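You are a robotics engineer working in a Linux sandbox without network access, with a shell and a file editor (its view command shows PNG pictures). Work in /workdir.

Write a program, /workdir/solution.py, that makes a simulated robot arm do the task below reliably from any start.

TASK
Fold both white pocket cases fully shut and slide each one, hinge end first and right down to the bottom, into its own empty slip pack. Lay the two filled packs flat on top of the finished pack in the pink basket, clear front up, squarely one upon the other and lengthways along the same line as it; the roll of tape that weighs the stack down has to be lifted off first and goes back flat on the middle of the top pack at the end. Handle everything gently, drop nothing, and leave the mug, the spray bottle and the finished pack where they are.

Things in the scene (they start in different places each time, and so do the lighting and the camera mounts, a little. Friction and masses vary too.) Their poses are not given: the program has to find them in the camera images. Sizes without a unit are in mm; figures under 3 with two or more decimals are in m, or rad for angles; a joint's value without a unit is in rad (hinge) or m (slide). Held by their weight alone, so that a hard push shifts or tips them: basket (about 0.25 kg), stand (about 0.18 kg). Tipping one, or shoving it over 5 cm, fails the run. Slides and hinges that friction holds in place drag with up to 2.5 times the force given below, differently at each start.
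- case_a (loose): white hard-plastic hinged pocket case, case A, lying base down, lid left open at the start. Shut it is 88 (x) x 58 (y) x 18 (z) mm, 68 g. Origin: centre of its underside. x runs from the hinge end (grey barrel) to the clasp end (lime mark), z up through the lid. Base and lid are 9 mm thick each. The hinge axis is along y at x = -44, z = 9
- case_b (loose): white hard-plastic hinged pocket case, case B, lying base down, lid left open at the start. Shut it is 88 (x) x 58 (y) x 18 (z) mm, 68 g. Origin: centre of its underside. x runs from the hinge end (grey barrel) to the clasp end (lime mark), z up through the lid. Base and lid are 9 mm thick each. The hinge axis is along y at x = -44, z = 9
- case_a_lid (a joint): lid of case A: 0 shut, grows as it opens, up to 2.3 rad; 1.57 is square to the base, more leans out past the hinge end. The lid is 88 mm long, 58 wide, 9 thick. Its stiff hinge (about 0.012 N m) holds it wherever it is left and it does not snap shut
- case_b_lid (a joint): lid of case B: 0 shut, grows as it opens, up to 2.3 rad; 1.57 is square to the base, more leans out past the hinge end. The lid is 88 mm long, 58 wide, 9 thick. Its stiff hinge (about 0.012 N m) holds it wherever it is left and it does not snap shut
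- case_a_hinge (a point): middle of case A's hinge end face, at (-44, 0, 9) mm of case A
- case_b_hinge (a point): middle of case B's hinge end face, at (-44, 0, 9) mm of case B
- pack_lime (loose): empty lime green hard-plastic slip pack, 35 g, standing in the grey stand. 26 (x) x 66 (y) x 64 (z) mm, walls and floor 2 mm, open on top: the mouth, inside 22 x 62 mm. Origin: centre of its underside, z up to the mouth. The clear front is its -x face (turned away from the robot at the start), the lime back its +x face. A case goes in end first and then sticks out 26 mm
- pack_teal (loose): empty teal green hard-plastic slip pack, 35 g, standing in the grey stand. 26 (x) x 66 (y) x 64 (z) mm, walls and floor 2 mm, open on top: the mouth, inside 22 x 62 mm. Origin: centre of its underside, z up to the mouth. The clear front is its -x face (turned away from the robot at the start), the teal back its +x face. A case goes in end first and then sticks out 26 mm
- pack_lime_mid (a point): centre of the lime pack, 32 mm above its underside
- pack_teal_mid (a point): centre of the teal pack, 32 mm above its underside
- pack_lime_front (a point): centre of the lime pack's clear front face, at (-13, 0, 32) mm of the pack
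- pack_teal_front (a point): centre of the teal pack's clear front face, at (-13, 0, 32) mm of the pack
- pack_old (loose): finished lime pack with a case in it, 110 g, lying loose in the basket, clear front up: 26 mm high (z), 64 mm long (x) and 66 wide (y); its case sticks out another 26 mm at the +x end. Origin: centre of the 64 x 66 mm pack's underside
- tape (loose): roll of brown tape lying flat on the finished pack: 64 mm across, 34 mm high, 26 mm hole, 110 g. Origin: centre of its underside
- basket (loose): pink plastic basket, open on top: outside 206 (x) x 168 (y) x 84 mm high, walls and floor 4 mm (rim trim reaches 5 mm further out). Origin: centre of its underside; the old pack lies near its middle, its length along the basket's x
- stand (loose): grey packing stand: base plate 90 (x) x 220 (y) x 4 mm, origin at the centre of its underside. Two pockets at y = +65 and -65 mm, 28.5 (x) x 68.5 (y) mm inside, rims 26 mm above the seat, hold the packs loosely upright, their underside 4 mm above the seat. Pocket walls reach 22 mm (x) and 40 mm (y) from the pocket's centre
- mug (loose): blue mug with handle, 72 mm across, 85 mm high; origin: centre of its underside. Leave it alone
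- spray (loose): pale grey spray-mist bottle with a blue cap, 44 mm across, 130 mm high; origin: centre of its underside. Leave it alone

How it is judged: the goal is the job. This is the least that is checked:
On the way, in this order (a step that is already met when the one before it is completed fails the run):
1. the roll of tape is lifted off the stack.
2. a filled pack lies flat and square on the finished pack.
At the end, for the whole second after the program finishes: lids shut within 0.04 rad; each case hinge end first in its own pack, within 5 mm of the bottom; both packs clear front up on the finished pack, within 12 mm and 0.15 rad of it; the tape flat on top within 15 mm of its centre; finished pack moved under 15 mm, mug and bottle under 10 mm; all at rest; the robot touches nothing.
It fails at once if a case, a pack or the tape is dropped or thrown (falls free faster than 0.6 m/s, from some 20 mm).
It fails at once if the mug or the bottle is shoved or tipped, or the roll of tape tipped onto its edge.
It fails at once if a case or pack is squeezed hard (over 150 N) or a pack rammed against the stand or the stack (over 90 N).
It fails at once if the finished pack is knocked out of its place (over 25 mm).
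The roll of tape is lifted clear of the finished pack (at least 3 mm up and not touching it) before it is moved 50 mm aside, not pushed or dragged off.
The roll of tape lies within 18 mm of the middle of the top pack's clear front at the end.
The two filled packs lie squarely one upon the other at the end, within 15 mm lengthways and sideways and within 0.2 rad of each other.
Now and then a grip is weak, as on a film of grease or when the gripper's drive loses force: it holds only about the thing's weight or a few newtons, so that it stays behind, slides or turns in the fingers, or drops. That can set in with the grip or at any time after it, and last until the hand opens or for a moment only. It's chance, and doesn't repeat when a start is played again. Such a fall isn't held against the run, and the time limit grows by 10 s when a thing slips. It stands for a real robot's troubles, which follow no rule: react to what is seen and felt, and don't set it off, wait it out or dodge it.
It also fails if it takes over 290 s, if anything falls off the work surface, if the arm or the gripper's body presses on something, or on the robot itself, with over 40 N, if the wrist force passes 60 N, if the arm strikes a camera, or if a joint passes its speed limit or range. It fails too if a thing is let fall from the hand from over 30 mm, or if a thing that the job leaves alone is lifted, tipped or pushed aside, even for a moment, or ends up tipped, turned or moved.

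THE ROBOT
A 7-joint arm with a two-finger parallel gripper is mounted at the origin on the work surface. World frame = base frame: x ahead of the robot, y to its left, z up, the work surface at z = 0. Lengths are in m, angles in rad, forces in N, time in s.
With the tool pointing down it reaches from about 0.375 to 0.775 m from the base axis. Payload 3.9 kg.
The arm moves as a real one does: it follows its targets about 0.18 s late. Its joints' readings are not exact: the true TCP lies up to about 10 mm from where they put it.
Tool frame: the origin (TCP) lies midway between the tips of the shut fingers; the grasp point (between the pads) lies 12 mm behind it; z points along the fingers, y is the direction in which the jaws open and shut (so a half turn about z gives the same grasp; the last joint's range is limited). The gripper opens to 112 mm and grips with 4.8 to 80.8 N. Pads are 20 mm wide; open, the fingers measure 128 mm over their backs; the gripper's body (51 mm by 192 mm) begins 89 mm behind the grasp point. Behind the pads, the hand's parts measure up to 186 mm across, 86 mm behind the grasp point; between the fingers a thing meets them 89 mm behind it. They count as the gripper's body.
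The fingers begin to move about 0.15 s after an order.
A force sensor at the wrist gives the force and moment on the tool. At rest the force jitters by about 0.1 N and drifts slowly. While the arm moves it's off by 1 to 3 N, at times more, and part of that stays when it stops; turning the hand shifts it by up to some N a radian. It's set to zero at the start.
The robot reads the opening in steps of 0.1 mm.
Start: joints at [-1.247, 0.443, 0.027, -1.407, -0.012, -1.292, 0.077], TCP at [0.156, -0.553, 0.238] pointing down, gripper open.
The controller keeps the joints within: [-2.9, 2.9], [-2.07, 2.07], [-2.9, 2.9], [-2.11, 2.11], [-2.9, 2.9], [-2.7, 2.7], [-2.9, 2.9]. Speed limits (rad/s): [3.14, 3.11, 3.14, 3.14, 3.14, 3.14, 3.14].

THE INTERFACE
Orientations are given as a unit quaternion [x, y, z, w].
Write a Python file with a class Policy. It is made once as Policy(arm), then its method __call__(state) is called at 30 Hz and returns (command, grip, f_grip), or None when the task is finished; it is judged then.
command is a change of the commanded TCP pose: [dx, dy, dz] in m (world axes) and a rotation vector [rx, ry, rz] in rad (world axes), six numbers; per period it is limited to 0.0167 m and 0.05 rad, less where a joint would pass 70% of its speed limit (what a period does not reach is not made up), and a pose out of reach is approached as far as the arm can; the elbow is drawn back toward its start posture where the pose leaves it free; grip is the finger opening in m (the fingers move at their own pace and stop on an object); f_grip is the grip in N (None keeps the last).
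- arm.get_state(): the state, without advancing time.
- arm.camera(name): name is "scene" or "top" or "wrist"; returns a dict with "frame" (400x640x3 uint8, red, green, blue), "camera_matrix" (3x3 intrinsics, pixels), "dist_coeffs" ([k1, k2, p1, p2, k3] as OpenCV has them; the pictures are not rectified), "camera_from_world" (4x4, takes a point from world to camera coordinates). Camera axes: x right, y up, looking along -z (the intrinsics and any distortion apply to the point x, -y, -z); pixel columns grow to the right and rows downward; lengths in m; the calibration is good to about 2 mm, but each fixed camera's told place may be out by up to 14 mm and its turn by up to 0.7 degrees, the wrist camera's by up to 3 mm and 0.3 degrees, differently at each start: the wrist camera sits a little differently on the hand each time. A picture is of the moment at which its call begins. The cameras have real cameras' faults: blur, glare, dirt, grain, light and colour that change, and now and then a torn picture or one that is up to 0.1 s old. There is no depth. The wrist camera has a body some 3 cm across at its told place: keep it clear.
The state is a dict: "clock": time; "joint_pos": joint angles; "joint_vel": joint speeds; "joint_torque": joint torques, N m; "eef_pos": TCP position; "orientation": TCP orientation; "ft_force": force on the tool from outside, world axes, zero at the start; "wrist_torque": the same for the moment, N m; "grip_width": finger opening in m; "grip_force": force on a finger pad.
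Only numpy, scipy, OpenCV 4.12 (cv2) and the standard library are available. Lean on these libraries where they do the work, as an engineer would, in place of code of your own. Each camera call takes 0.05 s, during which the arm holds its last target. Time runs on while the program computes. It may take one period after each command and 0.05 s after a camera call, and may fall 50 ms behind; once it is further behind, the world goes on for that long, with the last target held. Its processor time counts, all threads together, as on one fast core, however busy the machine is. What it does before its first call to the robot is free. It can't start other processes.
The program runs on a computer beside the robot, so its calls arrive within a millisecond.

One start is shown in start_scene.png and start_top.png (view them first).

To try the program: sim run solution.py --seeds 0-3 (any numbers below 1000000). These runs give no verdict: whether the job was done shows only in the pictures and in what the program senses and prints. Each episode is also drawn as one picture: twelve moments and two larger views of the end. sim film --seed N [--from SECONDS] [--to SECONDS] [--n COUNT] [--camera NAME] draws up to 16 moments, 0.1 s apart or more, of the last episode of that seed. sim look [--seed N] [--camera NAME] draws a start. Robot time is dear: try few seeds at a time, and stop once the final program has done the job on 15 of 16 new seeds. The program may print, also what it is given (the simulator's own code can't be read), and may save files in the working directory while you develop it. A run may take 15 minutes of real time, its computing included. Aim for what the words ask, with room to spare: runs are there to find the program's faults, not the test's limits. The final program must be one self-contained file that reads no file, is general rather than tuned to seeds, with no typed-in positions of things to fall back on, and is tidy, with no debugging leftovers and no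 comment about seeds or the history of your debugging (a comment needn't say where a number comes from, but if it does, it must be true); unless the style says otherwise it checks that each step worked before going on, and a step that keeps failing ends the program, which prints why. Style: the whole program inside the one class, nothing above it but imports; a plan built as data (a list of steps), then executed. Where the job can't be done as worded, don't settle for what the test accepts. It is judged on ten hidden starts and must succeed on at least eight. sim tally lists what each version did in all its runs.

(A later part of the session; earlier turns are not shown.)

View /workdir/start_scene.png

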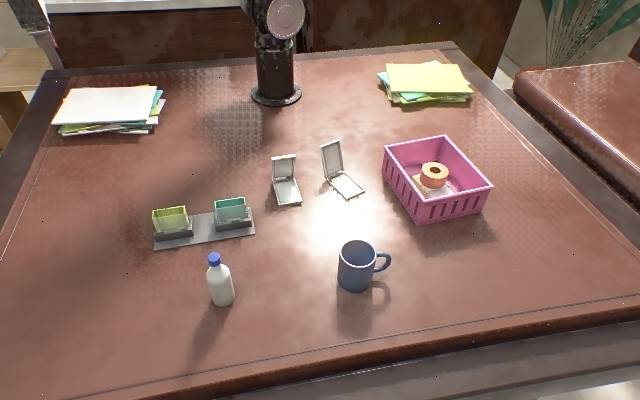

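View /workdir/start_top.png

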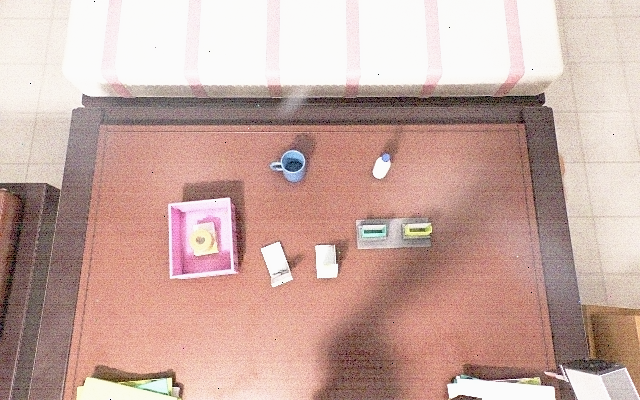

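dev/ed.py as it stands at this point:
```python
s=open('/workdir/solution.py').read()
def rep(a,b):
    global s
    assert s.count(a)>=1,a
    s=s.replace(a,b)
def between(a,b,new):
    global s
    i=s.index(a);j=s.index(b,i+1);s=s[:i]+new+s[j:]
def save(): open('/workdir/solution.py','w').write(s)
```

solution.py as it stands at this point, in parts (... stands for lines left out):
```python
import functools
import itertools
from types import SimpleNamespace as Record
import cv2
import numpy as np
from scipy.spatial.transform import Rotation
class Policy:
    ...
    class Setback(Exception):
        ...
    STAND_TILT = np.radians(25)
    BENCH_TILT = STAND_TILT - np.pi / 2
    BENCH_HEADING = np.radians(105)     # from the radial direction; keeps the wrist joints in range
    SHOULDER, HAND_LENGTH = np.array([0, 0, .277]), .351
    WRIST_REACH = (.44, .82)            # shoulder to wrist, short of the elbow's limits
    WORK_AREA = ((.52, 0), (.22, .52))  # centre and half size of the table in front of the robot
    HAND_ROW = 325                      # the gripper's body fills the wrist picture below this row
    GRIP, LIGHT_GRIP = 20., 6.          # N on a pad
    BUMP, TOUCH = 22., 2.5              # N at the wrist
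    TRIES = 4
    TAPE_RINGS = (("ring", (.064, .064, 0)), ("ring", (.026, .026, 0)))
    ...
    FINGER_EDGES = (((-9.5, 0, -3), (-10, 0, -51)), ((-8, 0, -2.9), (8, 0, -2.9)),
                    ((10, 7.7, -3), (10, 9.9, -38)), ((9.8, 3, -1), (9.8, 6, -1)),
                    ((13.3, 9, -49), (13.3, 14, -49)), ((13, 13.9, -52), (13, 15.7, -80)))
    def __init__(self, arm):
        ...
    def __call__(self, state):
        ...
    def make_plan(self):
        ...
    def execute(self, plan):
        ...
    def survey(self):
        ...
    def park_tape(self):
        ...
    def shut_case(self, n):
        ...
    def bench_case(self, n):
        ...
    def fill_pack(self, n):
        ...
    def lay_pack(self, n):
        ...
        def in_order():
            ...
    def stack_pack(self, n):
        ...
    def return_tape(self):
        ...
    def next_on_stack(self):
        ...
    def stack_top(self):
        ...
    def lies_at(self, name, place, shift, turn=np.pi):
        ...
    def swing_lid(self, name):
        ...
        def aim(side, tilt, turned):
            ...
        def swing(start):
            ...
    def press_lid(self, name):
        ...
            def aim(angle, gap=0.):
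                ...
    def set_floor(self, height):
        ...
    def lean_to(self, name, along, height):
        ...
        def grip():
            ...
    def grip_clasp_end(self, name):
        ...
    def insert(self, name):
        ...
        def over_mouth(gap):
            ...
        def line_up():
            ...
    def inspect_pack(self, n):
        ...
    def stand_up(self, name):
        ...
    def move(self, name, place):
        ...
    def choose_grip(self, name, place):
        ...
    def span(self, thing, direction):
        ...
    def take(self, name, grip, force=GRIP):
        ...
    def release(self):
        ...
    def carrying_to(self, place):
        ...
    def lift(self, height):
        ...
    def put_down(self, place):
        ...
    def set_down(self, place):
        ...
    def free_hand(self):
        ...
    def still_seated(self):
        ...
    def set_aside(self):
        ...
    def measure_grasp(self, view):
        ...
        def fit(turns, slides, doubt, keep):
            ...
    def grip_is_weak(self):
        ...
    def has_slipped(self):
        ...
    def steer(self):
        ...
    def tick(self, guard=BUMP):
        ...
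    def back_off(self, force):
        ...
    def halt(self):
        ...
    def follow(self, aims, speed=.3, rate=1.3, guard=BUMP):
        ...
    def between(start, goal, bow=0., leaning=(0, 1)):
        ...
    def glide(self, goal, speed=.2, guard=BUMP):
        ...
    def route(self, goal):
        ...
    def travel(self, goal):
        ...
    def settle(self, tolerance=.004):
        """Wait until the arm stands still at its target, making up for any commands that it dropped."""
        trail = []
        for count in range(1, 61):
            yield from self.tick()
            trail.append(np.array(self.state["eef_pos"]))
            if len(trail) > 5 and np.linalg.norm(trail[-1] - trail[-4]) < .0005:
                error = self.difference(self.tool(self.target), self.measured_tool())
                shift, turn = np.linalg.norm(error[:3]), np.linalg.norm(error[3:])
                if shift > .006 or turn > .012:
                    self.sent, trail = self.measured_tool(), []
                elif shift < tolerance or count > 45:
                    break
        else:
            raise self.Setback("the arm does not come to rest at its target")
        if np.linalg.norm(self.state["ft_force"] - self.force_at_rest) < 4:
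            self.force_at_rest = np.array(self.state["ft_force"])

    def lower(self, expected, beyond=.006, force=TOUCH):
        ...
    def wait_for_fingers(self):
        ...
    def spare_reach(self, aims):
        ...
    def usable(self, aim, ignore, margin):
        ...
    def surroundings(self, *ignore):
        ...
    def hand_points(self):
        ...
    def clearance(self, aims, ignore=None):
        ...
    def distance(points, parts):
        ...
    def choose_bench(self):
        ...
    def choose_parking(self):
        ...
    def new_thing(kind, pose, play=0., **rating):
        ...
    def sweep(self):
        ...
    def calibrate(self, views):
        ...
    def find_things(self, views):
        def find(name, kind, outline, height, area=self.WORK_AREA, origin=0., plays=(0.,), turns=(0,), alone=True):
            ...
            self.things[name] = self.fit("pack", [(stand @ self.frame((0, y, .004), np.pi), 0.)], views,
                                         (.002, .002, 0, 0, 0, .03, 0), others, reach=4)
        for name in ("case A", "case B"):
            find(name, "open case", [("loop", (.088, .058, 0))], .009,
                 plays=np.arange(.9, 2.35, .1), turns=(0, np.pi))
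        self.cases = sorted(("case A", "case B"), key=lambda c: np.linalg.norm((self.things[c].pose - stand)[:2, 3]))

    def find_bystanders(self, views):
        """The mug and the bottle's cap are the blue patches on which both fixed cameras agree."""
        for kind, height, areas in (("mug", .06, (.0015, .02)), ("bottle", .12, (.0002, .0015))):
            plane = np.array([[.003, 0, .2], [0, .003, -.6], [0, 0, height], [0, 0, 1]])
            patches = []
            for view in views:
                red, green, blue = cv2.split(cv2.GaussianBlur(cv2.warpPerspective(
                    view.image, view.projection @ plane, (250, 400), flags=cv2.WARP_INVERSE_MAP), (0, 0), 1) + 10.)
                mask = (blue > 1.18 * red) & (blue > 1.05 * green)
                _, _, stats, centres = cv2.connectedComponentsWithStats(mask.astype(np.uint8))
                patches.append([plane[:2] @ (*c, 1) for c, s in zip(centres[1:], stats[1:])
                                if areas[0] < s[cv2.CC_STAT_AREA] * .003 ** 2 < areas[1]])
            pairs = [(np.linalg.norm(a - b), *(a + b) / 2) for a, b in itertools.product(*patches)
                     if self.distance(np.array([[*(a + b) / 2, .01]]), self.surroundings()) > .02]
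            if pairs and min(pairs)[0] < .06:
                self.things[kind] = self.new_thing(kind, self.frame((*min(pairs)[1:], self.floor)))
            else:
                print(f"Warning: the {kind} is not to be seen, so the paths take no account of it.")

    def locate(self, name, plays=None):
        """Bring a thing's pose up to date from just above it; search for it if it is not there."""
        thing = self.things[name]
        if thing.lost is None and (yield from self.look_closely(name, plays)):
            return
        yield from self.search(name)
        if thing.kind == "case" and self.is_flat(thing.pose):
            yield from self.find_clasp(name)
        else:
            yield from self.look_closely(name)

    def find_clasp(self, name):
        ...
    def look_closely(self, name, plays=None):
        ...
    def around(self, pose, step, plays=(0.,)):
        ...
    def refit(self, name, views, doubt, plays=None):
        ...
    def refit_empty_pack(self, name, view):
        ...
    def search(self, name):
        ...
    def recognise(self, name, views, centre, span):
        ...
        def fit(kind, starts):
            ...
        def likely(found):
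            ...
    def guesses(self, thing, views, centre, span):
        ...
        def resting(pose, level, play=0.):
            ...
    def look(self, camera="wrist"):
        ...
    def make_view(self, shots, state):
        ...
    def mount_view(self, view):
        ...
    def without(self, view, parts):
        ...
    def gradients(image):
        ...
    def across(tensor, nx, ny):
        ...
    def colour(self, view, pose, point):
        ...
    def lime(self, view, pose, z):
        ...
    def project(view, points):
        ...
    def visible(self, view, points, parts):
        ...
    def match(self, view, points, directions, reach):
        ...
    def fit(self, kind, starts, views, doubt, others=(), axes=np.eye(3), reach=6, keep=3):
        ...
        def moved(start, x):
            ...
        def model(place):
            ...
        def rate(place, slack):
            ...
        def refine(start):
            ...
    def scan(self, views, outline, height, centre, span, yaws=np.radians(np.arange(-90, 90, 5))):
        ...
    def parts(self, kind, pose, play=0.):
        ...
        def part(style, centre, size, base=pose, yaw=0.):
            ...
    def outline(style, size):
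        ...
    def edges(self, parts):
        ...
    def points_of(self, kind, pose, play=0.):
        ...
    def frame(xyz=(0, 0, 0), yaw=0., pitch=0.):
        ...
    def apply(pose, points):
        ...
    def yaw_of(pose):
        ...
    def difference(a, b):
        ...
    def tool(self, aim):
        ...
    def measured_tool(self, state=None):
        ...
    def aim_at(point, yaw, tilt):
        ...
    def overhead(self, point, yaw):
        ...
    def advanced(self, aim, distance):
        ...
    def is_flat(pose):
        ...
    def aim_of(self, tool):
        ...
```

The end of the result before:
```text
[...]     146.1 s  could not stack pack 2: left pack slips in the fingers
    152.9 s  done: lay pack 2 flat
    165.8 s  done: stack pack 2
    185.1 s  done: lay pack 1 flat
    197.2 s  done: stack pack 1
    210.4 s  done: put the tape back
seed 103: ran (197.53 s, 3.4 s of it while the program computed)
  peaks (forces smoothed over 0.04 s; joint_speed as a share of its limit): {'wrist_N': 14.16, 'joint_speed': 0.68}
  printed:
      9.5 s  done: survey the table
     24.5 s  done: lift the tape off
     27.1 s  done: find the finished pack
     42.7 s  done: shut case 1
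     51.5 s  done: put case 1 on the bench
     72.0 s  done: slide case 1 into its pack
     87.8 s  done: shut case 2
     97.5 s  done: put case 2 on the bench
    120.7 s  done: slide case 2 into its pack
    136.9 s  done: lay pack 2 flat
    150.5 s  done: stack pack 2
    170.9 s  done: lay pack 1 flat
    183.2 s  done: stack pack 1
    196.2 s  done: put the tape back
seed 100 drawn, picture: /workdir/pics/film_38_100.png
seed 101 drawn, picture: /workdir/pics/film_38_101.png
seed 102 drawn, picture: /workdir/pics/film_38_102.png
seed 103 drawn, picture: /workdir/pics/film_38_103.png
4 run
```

```bash
cd /workdir && sim film --seed 101 --from 111 --to 119 --n 12 --camera wrist; cat > dev/ends.py <<'EOF'
import sys,cv2,numpy as np
ims=[]
for f in sys.argv[1:]:
    I=cv2.imread(f); w=I[675:,:600][20:380,90:490]; t=cv2.resize(I[675:,600:][120:340,80:480],None,fx=1,fy=1); s=cv2.resize(I[450:675,900:][60:185,40:290],(400,200)); s0=cv2.resize(I[:225,:300][60:185,40:290],(400,200))
    c=np.vstack([w,t,s,s0]); cv2.putText(c,f.split('_')[-1][:-4],(5,25),0,.8,(0,255,255),2); ims.append(c)
cv2.imwrite('m2.png',np.hstack(ims))
EOF
python dev/ends.py pics/film_38_10[0-3].png
```

View /workdir/m2.png

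```text
picture: /workdir/pics/part_3_101.png
```

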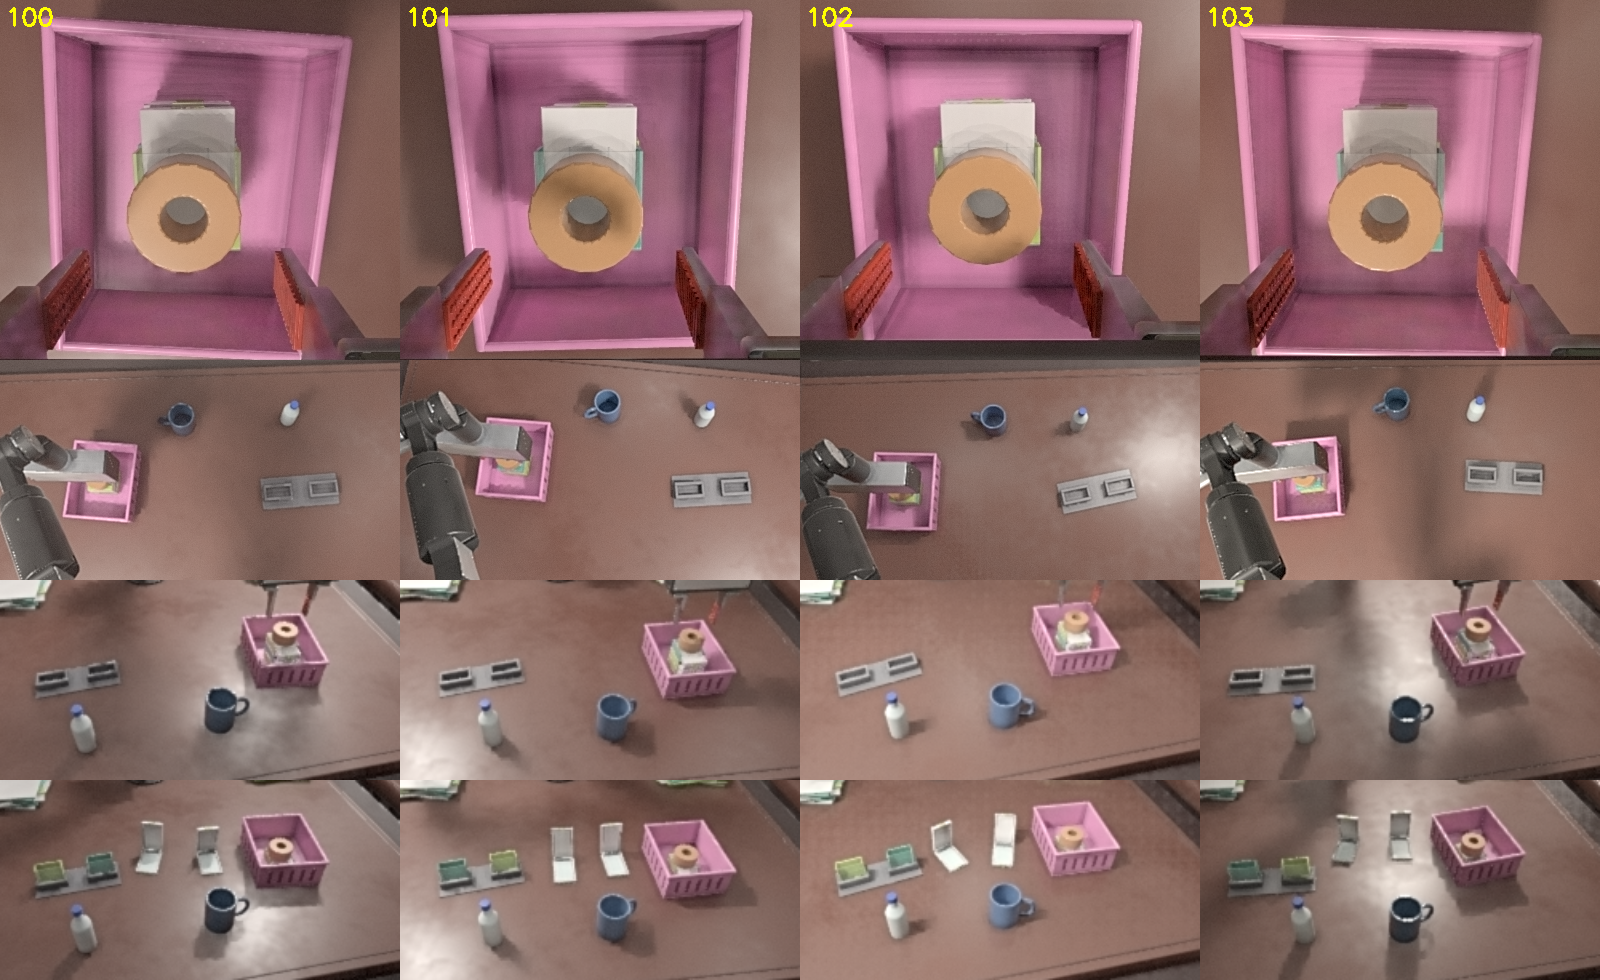

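View /workdir/pics/part_3_101.png

```bash
cd /workdir && cat > dev/t8.py <<'EOF'
import pickle,glob,sys,numpy as np
sys.path.insert(0,'.')
from solution import *
np.set_printoptions(suppress=True,precision=1,linewidth=170)
# long still-target stretches near the stand
for f in sorted(glob.glob('data/run_224*.pkl')):
    log,_=pickle.load(open(f,'rb')); P=Policy(Record(get_state=lambda:log[0][0]))
    i=0
    while i<len(log):
        j=i
        while j<len(log) and np.allclose(log[j][1],log[i][1],atol=1e-7): j+=1
        if j-i>40 and log[i][3]:
            E=np.array([P.difference(P.tool(l[1]),P.measured_tool(l[0])) for l in log[i:j]])
            print(f[-9:],'%.1f'%log[i][0]['clock'],j-i,log[i][3],'shift',np.linalg.norm(E[::5,:3],axis=1)*1000,'turn',np.linalg.norm(E[::10,3:],axis=1)*1000)
        i=j
EOF
python dev/t8.py
```

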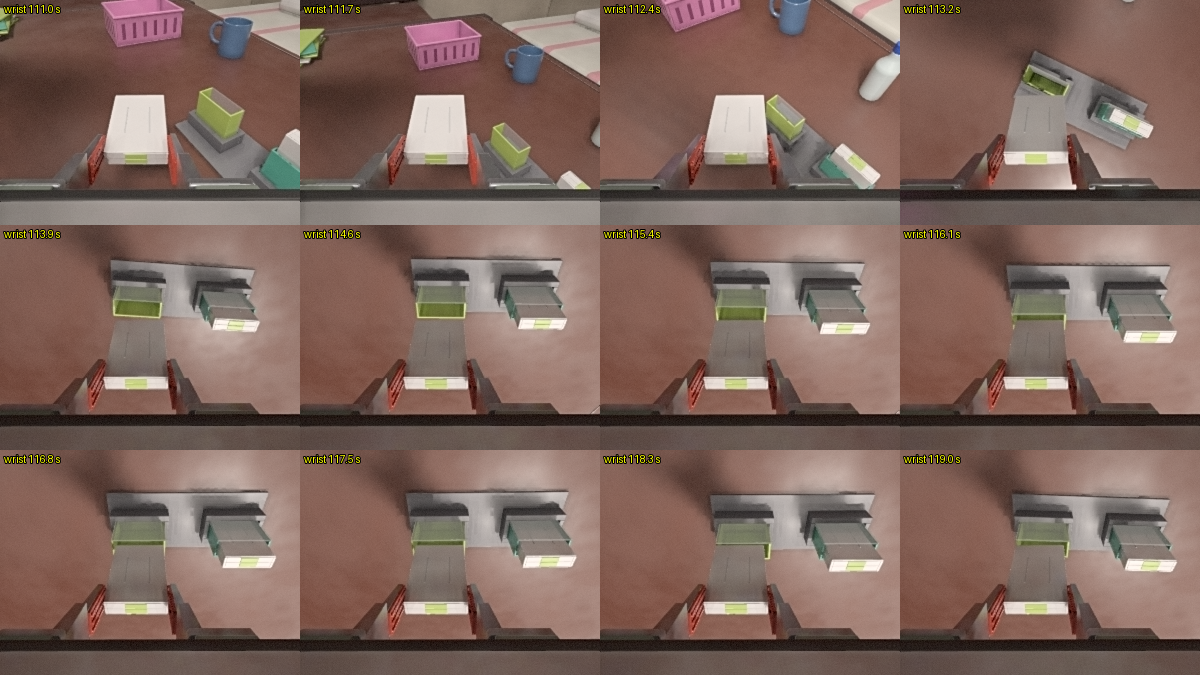

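```text
24983.pkl 65.3 54 case A shift [5.5 4.9 3.2 1.  1.2 1.4 1.5 1.6 1.7 2.  1.7] turn [32.6  9.2  9.1  8.8  9.2 11. ]
24983.pkl 69.0 50 case A shift [1.2 1.1 1.4 1.4 1.4 1.3 0.9 1.3 1.1 0.8] turn [11.9 11.4 11.7 10.   9.7]
24983.pkl 75.4 45 case A shift [1.6 1.6 1.6 2.1 1.7 2.2 2.3 3.  3.8] turn [10.  10.5 13.1 12.3  2.9]
25103.pkl 66.1 47 case A shift [3.7 0.3 0.9 1.2 1.2 1.4 0.8 1.1 1.2 1.1] turn [12.4  9.9 10.1  9.1  8.1]
25103.pkl 68.0 51 case A shift [2.4 2.2 1.  0.7 0.6 0.6 0.8 1.1 1.4 1.3 2.1] turn [13.7 11.7  9.5  8.1  6.7 10. ]
25120.pkl 137.4 47 case A shift [5.3 4.2 2.6 0.8 1.4 1.6 1.6 1.5 1.5 1.3] turn [42.2  6.5  0.7  0.6  1.7]
25120.pkl 140.6 54 case A shift [0.8 4.3 2.9 1.1 0.6 1.4 1.7 1.6 1.5 1.7 0.7] turn [10.4  5.5  1.1  1.8  2.   1.2]
25120.pkl 194.2 58 case B shift [1.  1.  1.1 1.1 1.7 1.  5.2 6.3 6.7 6.5 1.6 3.5] turn [10.8 10.9 14.8  3.9  7.5  4.2]
39986.pkl 66.1 43 case A shift [1.2 1.9 0.4 1.4 2.  0.5 2.6 2.6 1.3] turn [33.  11.  12.   1.3  2.6]
39986.pkl 151.4 47 case B shift [7.4 6.  4.5 2.5 1.8 2.  0.7 1.1 1.1 1.4] turn [40.   5.4  3.1  2.7  2.6]
39986.pkl 154.8 47 case B shift [0.8 3.1 3.1 0.9 0.5 0.8 1.5 1.6 1.6 1.7] turn [9.2 7.3 2.8 1.9 2.2]
40065.pkl 64.5 56 case B shift [4.8 5.  3.7 1.3 1.3 1.7 2.3 2.9 2.3 2.2 2.  1.5] turn [27.9  9.   8.5  9.9 10.8  8.6]
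40065.pkl 67.3 47 case B shift [7.5 3.6 2.1 1.1 1.  1.7 1.9 2.1 1.2 0.5] turn [ 6.9  6.9  9.  10.1  9.4]
40065.pkl 153.2 56 case A shift [7.2 6.6 4.6 2.4 1.3 1.1 1.1 1.2 1.3 1.6 1.  1.9] turn [36.7  5.3  2.5  3.1  3.3  2.6]
40065.pkl 156.9 47 case A shift [1.8 2.5 2.6 2.6 1.5 0.5 1.9 2.2 2.2 2.6] turn [6.  6.4 4.6 3.2 3.1]
40175.pkl 131.0 48 case B shift [6.7 5.8 4.9 2.3 1.1 1.5 2.1 2.6 1.3 2.3] turn [43.7  7.7  2.8  3.2  3.6]
40175.pkl 179.3 47 case A shift [6.2 5.8 3.7 1.9 1.4 1.6 1.9 1.9 0.3 1.3] turn [23.4  7.9  9.3  8.9  9.5]
40175.pkl 182.7 47 case A shift [1.5 4.7 2.6 1.7 1.7 1.  1.5 1.7 1.6 1.6] turn [27.  11.2  8.2  9.2  9.2]
```

```bash
cd /workdir && python - <<'EOF'
import sys; sys.path.insert(0,'dev')
from ed import *
between('''            if len(trail) > 5 and np.linalg.norm(trail[-1]''','''        if np.linalg.norm(self.state["ft_force"] - self.force_at_rest) < 4:''','''            error = self.difference(self.tool(self.target), self.measured_tool())
            shift, turn = np.linalg.norm(error[:3]), np.linalg.norm(error[3:])
            if len(trail) > 5 and np.linalg.norm(trail[-1] - trail[-4]) < .0005:
                if shift > .006 or turn > .016:
                    self.sent, trail = self.measured_tool(), []
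                elif shift < tolerance or count > 45:
                    break
        if shift > .008 or turn > .03:
            raise self.Setback("the arm does not reach its target")
''')
save()
EOF
sim run solution.py --seeds 200-203 | grep -v "done: \(survey\|lift\|find\|shut\|put case\|slide\|lay\|stack\)"
```

```text
seed 200: ran (201.76 s, 3.76 s of it while the program computed)
  peaks (forces smoothed over 0.04 s; joint_speed as a share of its limit): {'wrist_N': 16.44, 'joint_speed': 0.68}
  printed:
    Warning: the bottle is not to be seen, so the paths take no account of it.
    200.5 s  done: put the tape back
seed 201: ran (197.41 s, 3.41 s of it while the program computed)
  peaks (forces smoothed over 0.04 s; joint_speed as a share of its limit): {'wrist_N': 13.81, 'joint_speed': 0.68}
  printed:
    196.1 s  done: put the tape back
seed 202: ran (196.97 s, 3.14 s of it while the program computed)
  peaks (forces smoothed over 0.04 s; joint_speed as a share of its limit): {'wrist_N': 15.18, 'joint_speed': 0.68}
  printed:
    195.7 s  done: put the tape back
seed 203: ran (200.65 s, 3.62 s of it while the program computed)
  peaks (forces smoothed over 0.04 s; joint_speed as a share of its limit): {'wrist_N': 15.19, 'joint_speed': 0.68}
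  printed:
    Warning: the mug is not to be seen, so the paths take no account of it.
    Warning: the bottle is not to be seen, so the paths take no account of it.
    199.3 s  done: put the tape back
seed 200 drawn, picture: /workdir/pics/film_42_200.png
seed 201 drawn, picture: /workdir/pics/film_42_201.png
seed 202 drawn, picture: /workdir/pics/film_42_202.png
seed 203 drawn, picture: /workdir/pics/film_42_203.png
4 run
```

```bash
cd /workdir && python dev/ends.py pics/film_42_20[0-3].png; cat > dev/probe4.py <<'EOF'
import pickle,time
class Policy:
    def __init__(s,arm): s.arm=arm
    def __call__(s,st):
        d={c:[s.arm.camera(c) for _ in range(3)] for c in ('top','scene')}
        f='/workdir/data/fixed_%d.pkl'%time.time_ns(); pickle.dump(d,open(f,'wb')); print(f)
EOF
sim run dev/probe4.py --seeds 200-203 | grep -v peaks; ls data | head -30
```

View /workdir/m2.png

```text
seed 200: ran (1.6 s)
  printed:
    /workdir/data/fixed_1799224977375043392.pkl
seed 201: ran (1.6 s)
  printed:
    /workdir/data/fixed_1799224977335988834.pkl
seed 202: ran (1.6 s)
  printed:
    /workdir/data/fixed_1799224977480728230.pkl
seed 203: ran (1.6 s)
  printed:
    /workdir/data/fixed_1799224977572638317.pkl
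4 run
fixed_1799224977335988834.pkl
fixed_1799224977375043392.pkl
fixed_1799224977480728230.pkl
fixed_1799224977572638317.pkl
probe1_1799221648.pkl
probe2_1799221884743856210.pkl
probe2_1799221884869948518.pkl
probe2_1799221884874705765.pkl
probe2_1799221884904279989.pkl
probe2_1799221897969561028.pkl
probe2_1799221899009937758.pkl
probe2_1799221899123585377.pkl
probe2_1799221899230609167.pkl
probe2_1799221909114050594.pkl
probe2_1799221909547471550.pkl
probe3_1799222285759422929.pkl
probe3_1799222285828564992.pkl
run_222543782.pkl
run_222634646.pkl
run_222813225.pkl
run_222960032.pkl
run_222961635.pkl
run_223270662.pkl
run_223270662.txt
run_223465727.pkl
run_223465727.txt
run_223465733.pkl
run_223465733.txt
run_223644911.pkl
run_223644911.txt
```

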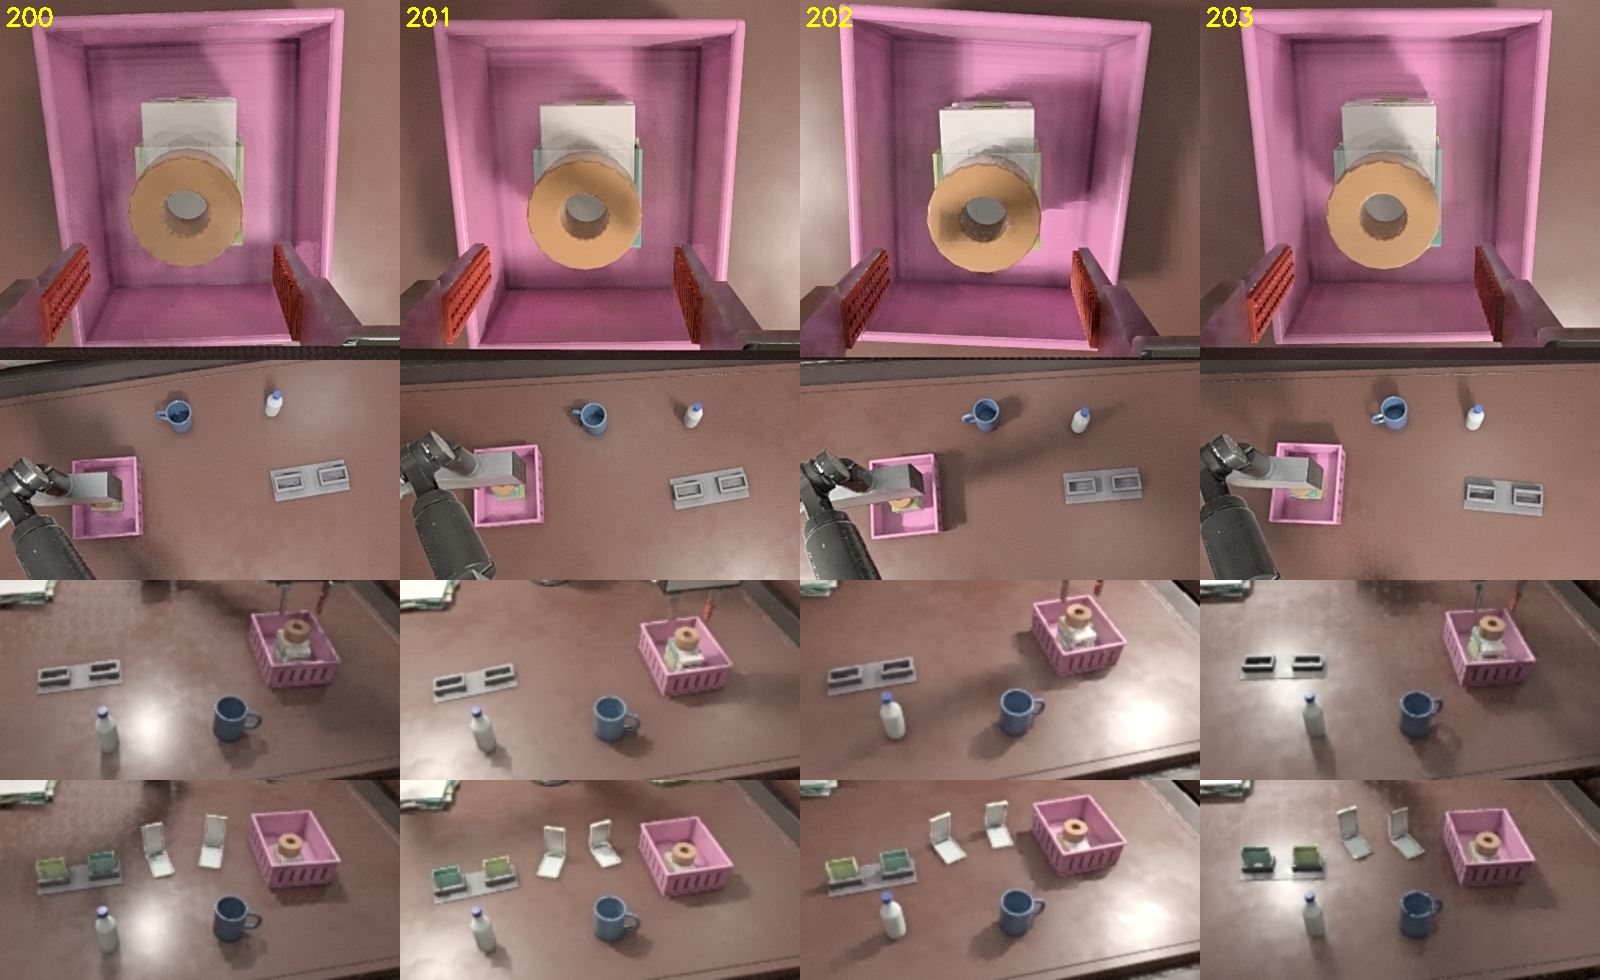

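```bash
cd /workdir && cat > dev/t9.py <<'EOF'
import pickle,glob,sys,numpy as np,os
sys.path.insert(0,'.')
from solution import *
np.set_printoptions(suppress=True,precision=3,linewidth=170)
if not os.path.exists('data/fx.pk'):
    log,_=pickle.load(open('data/run_224339986.pkl','rb')); P=Policy(Record(get_state=lambda:log[0][0]))
    S=[]
    for f in sorted(glob.glob('data/fixed_*.pkl')):
        d=pickle.load(open(f,'rb')); S.append([(lambda v:dict(image=v.image,projection=v.projection))(P.make_view(d[c],None)) for c in ('top','scene')])
    for f in sorted(glob.glob('data/run_22[34]*.pkl')):
        _,v=pickle.load(open(f,'rb')); S.append([dict(image=r['view']['image'],projection=r['view']['projection']) for r in v[:2]])
    pickle.dump((S,log[0][0]),open('data/fx.pk','wb'))
S,st=pickle.load(open('data/fx.pk','rb'))
rows=[]
for vs in S:
    plane=np.array([[.003,0,.2],[0,.003,-.6],[0,0,.09],[0,0,1]]); r=[]
    for v in vs:
        I=cv2.warpPerspective(v['image'],v['projection']@plane,(250,400),flags=cv2.WARP_INVERSE_MAP)
        red,green,blue=cv2.split(cv2.GaussianBlur(I,(0,0),1)+10.)
        b=np.log(blue/red); b-=np.median(b)
        r+=[I[...,::-1],cv2.cvtColor(np.clip(b*255,0,255).astype(np.uint8),cv2.COLOR_GRAY2BGR)]
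    rows.append(cv2.resize(np.hstack(r),None,fx=.5,fy=.5,interpolation=cv2.INTER_AREA))
while len(rows)%4: rows.append(rows[0]*0)
cv2.imwrite('m1.png',np.vstack([np.hstack(rows[k:k+4]) for k in range(0,len(rows),4)]))
EOF
python dev/t9.py
```

View /workdir/m1.png

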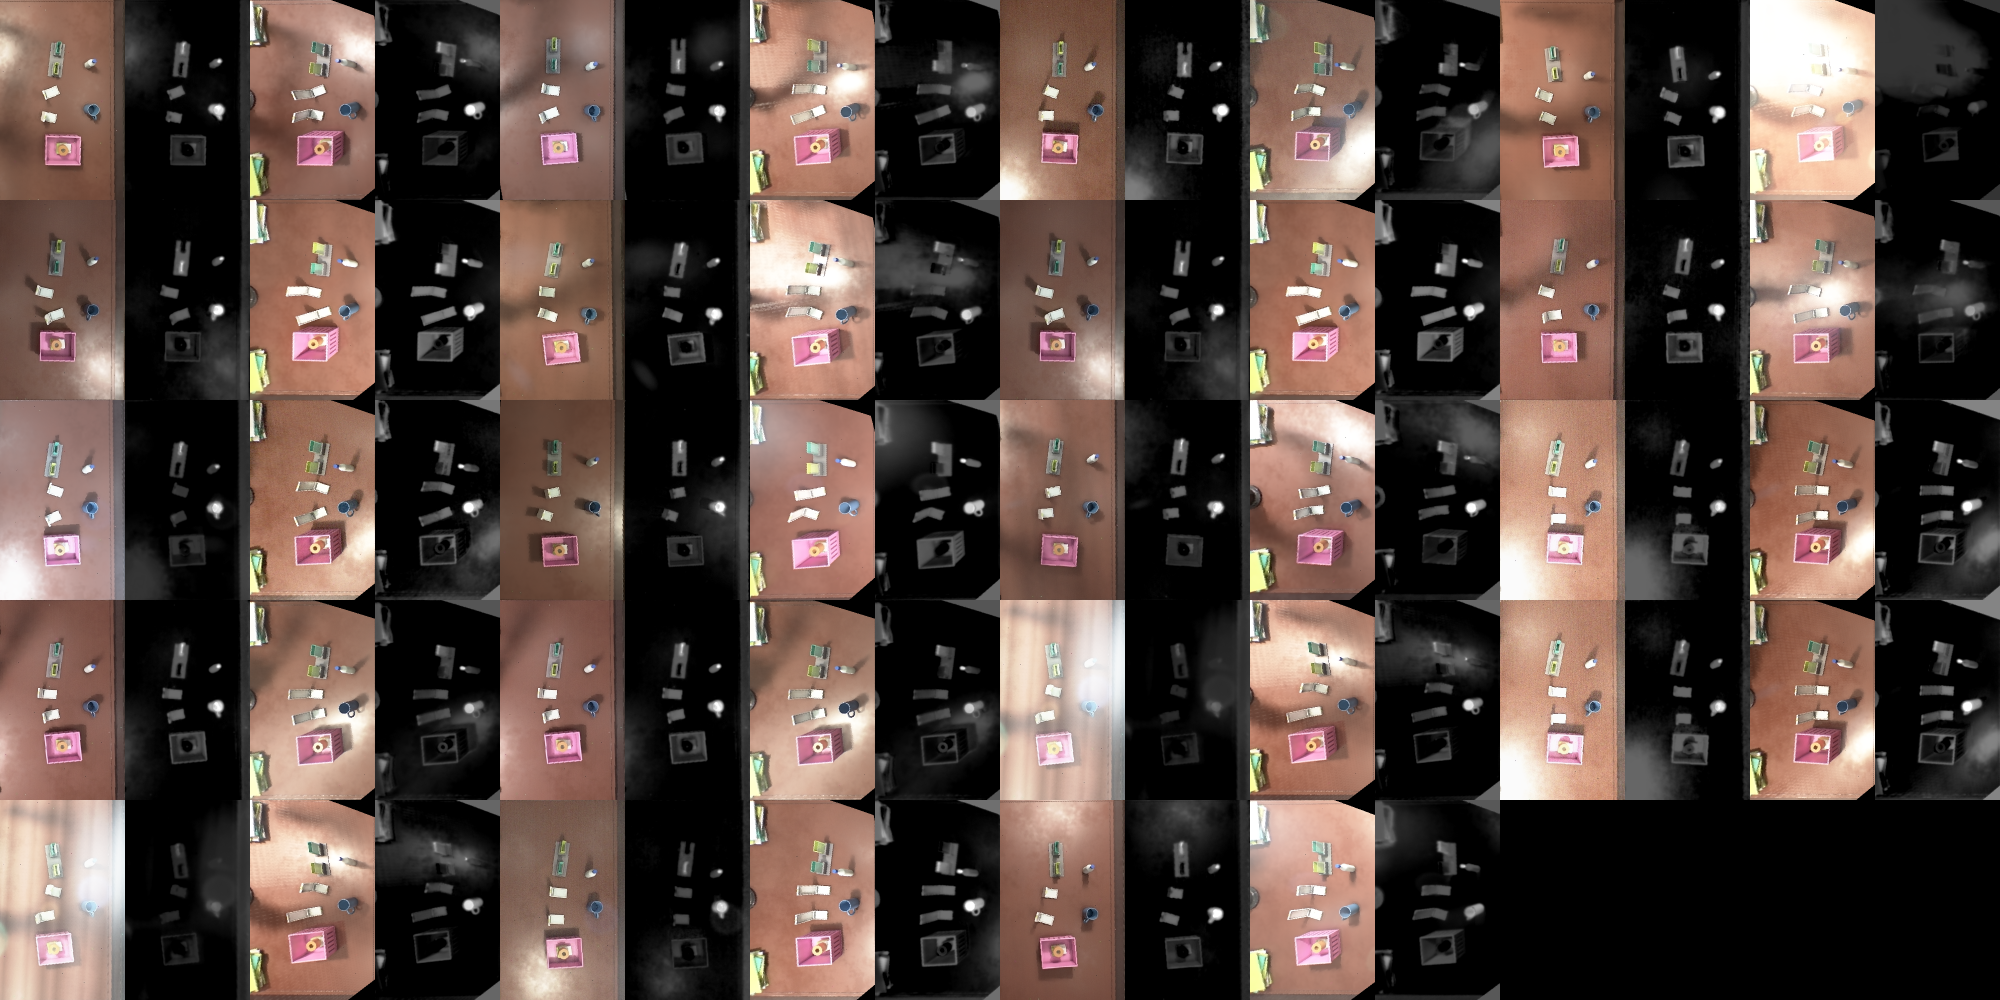

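```bash
cd /workdir && python - <<'EOF'
import sys; sys.path.insert(0,'dev')
from ed import *
between("    def find_bystanders(self","    def locate(self",'''    def find_bystanders(self, views):
        """The mug and the bottle's cap are the bluest blobs of their size; one clear view of each is enough."""
        cell = .003
        for kind, height, radius in (("mug", .06, .024), ("bottle", .12, .007)):
            plane = np.array([[cell, 0, .3], [0, cell, -.55], [0, 0, height], [0, 0, 1]])
            blobs = 0.
            for view in views:
                image = cv2.warpPerspective(view.image, view.projection @ plane, (190, 370),
                                            flags=cv2.WARP_INVERSE_MAP, borderMode=cv2.BORDER_REPLICATE) + 10.
                blue = np.maximum(np.log(image[..., 2] / image[..., :2].max(2)), -.1)
                inner, outer = (cv2.GaussianBlur(blue, (0, 0), k * radius / cell) for k in (1, 2))
                blobs = blobs + inner - outer
            rows, columns = np.nonzero((blobs == cv2.dilate(blobs, np.ones((9, 9)))) & (blobs > .02))
            for k in np.argsort(-blobs[rows, columns]):
                spot = plane[:2] @ (columns[k], rows[k], 1)
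                if self.distance(np.array([[*spot, self.floor]]), self.surroundings()) > .03:
                    self.things[kind] = self.new_thing(kind, self.frame((*spot, self.floor)))
                    break
            else:
                raise self.Setback(f"the {kind} is not to be seen")

''')
save()
EOF
cat > dev/t10.py <<'EOF'
import pickle,glob,sys,numpy as np,os,copy
sys.path.insert(0,'.')
from solution import *
import solution
np.set_printoptions(suppress=True,precision=3,linewidth=170)
S,st=pickle.load(open('data/fx.pk','rb'))
runs=sorted(glob.glob('data/run_22[34]*.pkl'))
src=open('solution.py').read().replace("                    break\n            else:\n                raise self.Setback(f\"the {kind}","                    print(kind,spot,np.sort(blobs[rows,columns])[::-1][:4],'%.3f'%blobs[rows[k],columns[k]],end=' | ');break\n            else:\n                raise self.Setback(f\"the {kind}")
ns={};exec(src,ns);P=ns['Policy'](Record(get_state=lambda:st));rows=[]
for i,vs in enumerate(S):
    P.things={};P.floor=.0056
    if i>=4:
        _,v=pickle.load(open(runs[i-4],'rb')); P.things={k:t for k,t in v[6]['before'].items() if k not in('mug','bottle')}
    try: P.find_bystanders([Record(**v) for v in vs])
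    except Exception as e: print('FAIL',e,end='')
    print()
    v=Record(**vs[0]);I=v.image[...,::-1].copy()
    for k,h in(('mug',.06),('bottle',.12)):
        if k in P.things: cv2.circle(I,tuple(P.project(v,np.r_[P.things[k].pose[:2,3],h]).astype(int)),14,(0,255,0) if k=='mug' else (0,255,255),2)
    rows.append(I[100:300,150:500])
while len(rows)%5: rows.append(rows[0]*0)
cv2.imwrite('m1.png',np.vstack([np.hstack(rows[k:k+5]) for k in range(0,len(rows),5)]))
EOF
python dev/t10.py
```

View /workdir/m1.png

```text
mug [0.759 0.062] [0.258 0.043 0.042 0.033] 0.258 | bottle [ 0.756 -0.229] [0.336 0.118 0.082 0.071] 0.336 | 
mug [0.765 0.071] [0.267 0.061 0.036 0.035] 0.267 | bottle [ 0.762 -0.208] [0.261 0.114 0.112 0.107] 0.261 | 
mug [0.783 0.062] [0.271 0.047 0.039 0.026] 0.271 | bottle [ 0.75  -0.208] [0.369 0.128 0.113 0.09 ] 0.369 | 
mug [0.771 0.068] [0.155 0.037 0.032 0.027] 0.155 | bottle [ 0.747 -0.154] [0.173 0.066 0.062 0.057] 0.173 | 
mug [0.762 0.068] [0.27  0.061 0.053 0.05 ] 0.270 | bottle [ 0.765 -0.235] [0.309 0.136 0.078 0.072] 0.309 | 
mug [0.738 0.092] [0.237 0.035 0.031 0.029] 0.237 | bottle [ 0.744 -0.232] [0.295 0.119 0.057 0.054] 0.295 | 
mug [0.762 0.068] [0.27  0.061 0.053 0.05 ] 0.270 | bottle [ 0.765 -0.235] [0.309 0.136 0.078 0.072] 0.309 | 
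mug [0.762 0.068] [0.232 0.04  0.037 0.031] 0.232 | bottle [ 0.768 -0.223] [0.338 0.097 0.073 0.062] 0.338 | 
mug [0.75 0.05] [0.321 0.068 0.061 0.048] 0.321 | bottle [ 0.744 -0.199] [0.402 0.145 0.09  0.065] 0.402 | 
mug [0.774 0.047] [0.243 0.058 0.051 0.033] 0.243 | bottle [ 0.759 -0.235] [0.32  0.152 0.102 0.049] 0.320 | 
mug [0.759 0.05 ] [0.303 0.054 0.034 0.031] 0.303 | bottle [ 0.771 -0.253] [0.231 0.106 0.086 0.085] 0.231 | 
mug [0.759 0.041] [0.236 0.047 0.047 0.046] 0.236 | bottle [ 0.738 -0.226] [0.213 0.18  0.124 0.048] 0.213 | 
mug [0.756 0.047] [0.285 0.055 0.054 0.034] 0.285 | bottle [ 0.747 -0.193] [0.336 0.132 0.129 0.077] 0.336 | 
mug [0.756 0.047] [0.285 0.055 0.054 0.034] 0.285 | bottle [ 0.747 -0.193] [0.336 0.132 0.129 0.077] 0.336 | 
mug [0.744 0.035] [0.177 0.057 0.03  0.028] 0.177 | bottle [ 0.768 -0.241] [0.138 0.079 0.065 0.052] 0.138 | 
mug [0.759 0.041] [0.236 0.047 0.047 0.046] 0.236 | bottle [ 0.738 -0.226] [0.213 0.18  0.124 0.048] 0.213 | 
mug [0.744 0.035] [0.177 0.057 0.03  0.028] 0.177 | bottle [ 0.768 -0.241] [0.138 0.079 0.065 0.052] 0.138 | 
mug [0.771 0.041] [0.277 0.053 0.048 0.044] 0.277 | bottle [ 0.747 -0.169] [0.245 0.146 0.138 0.075] 0.245 | 
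mug [0.756 0.08 ] [0.249 0.064 0.036 0.034] 0.249 | bottle [ 0.744 -0.196] [0.296 0.108 0.098 0.083] 0.296 |
```

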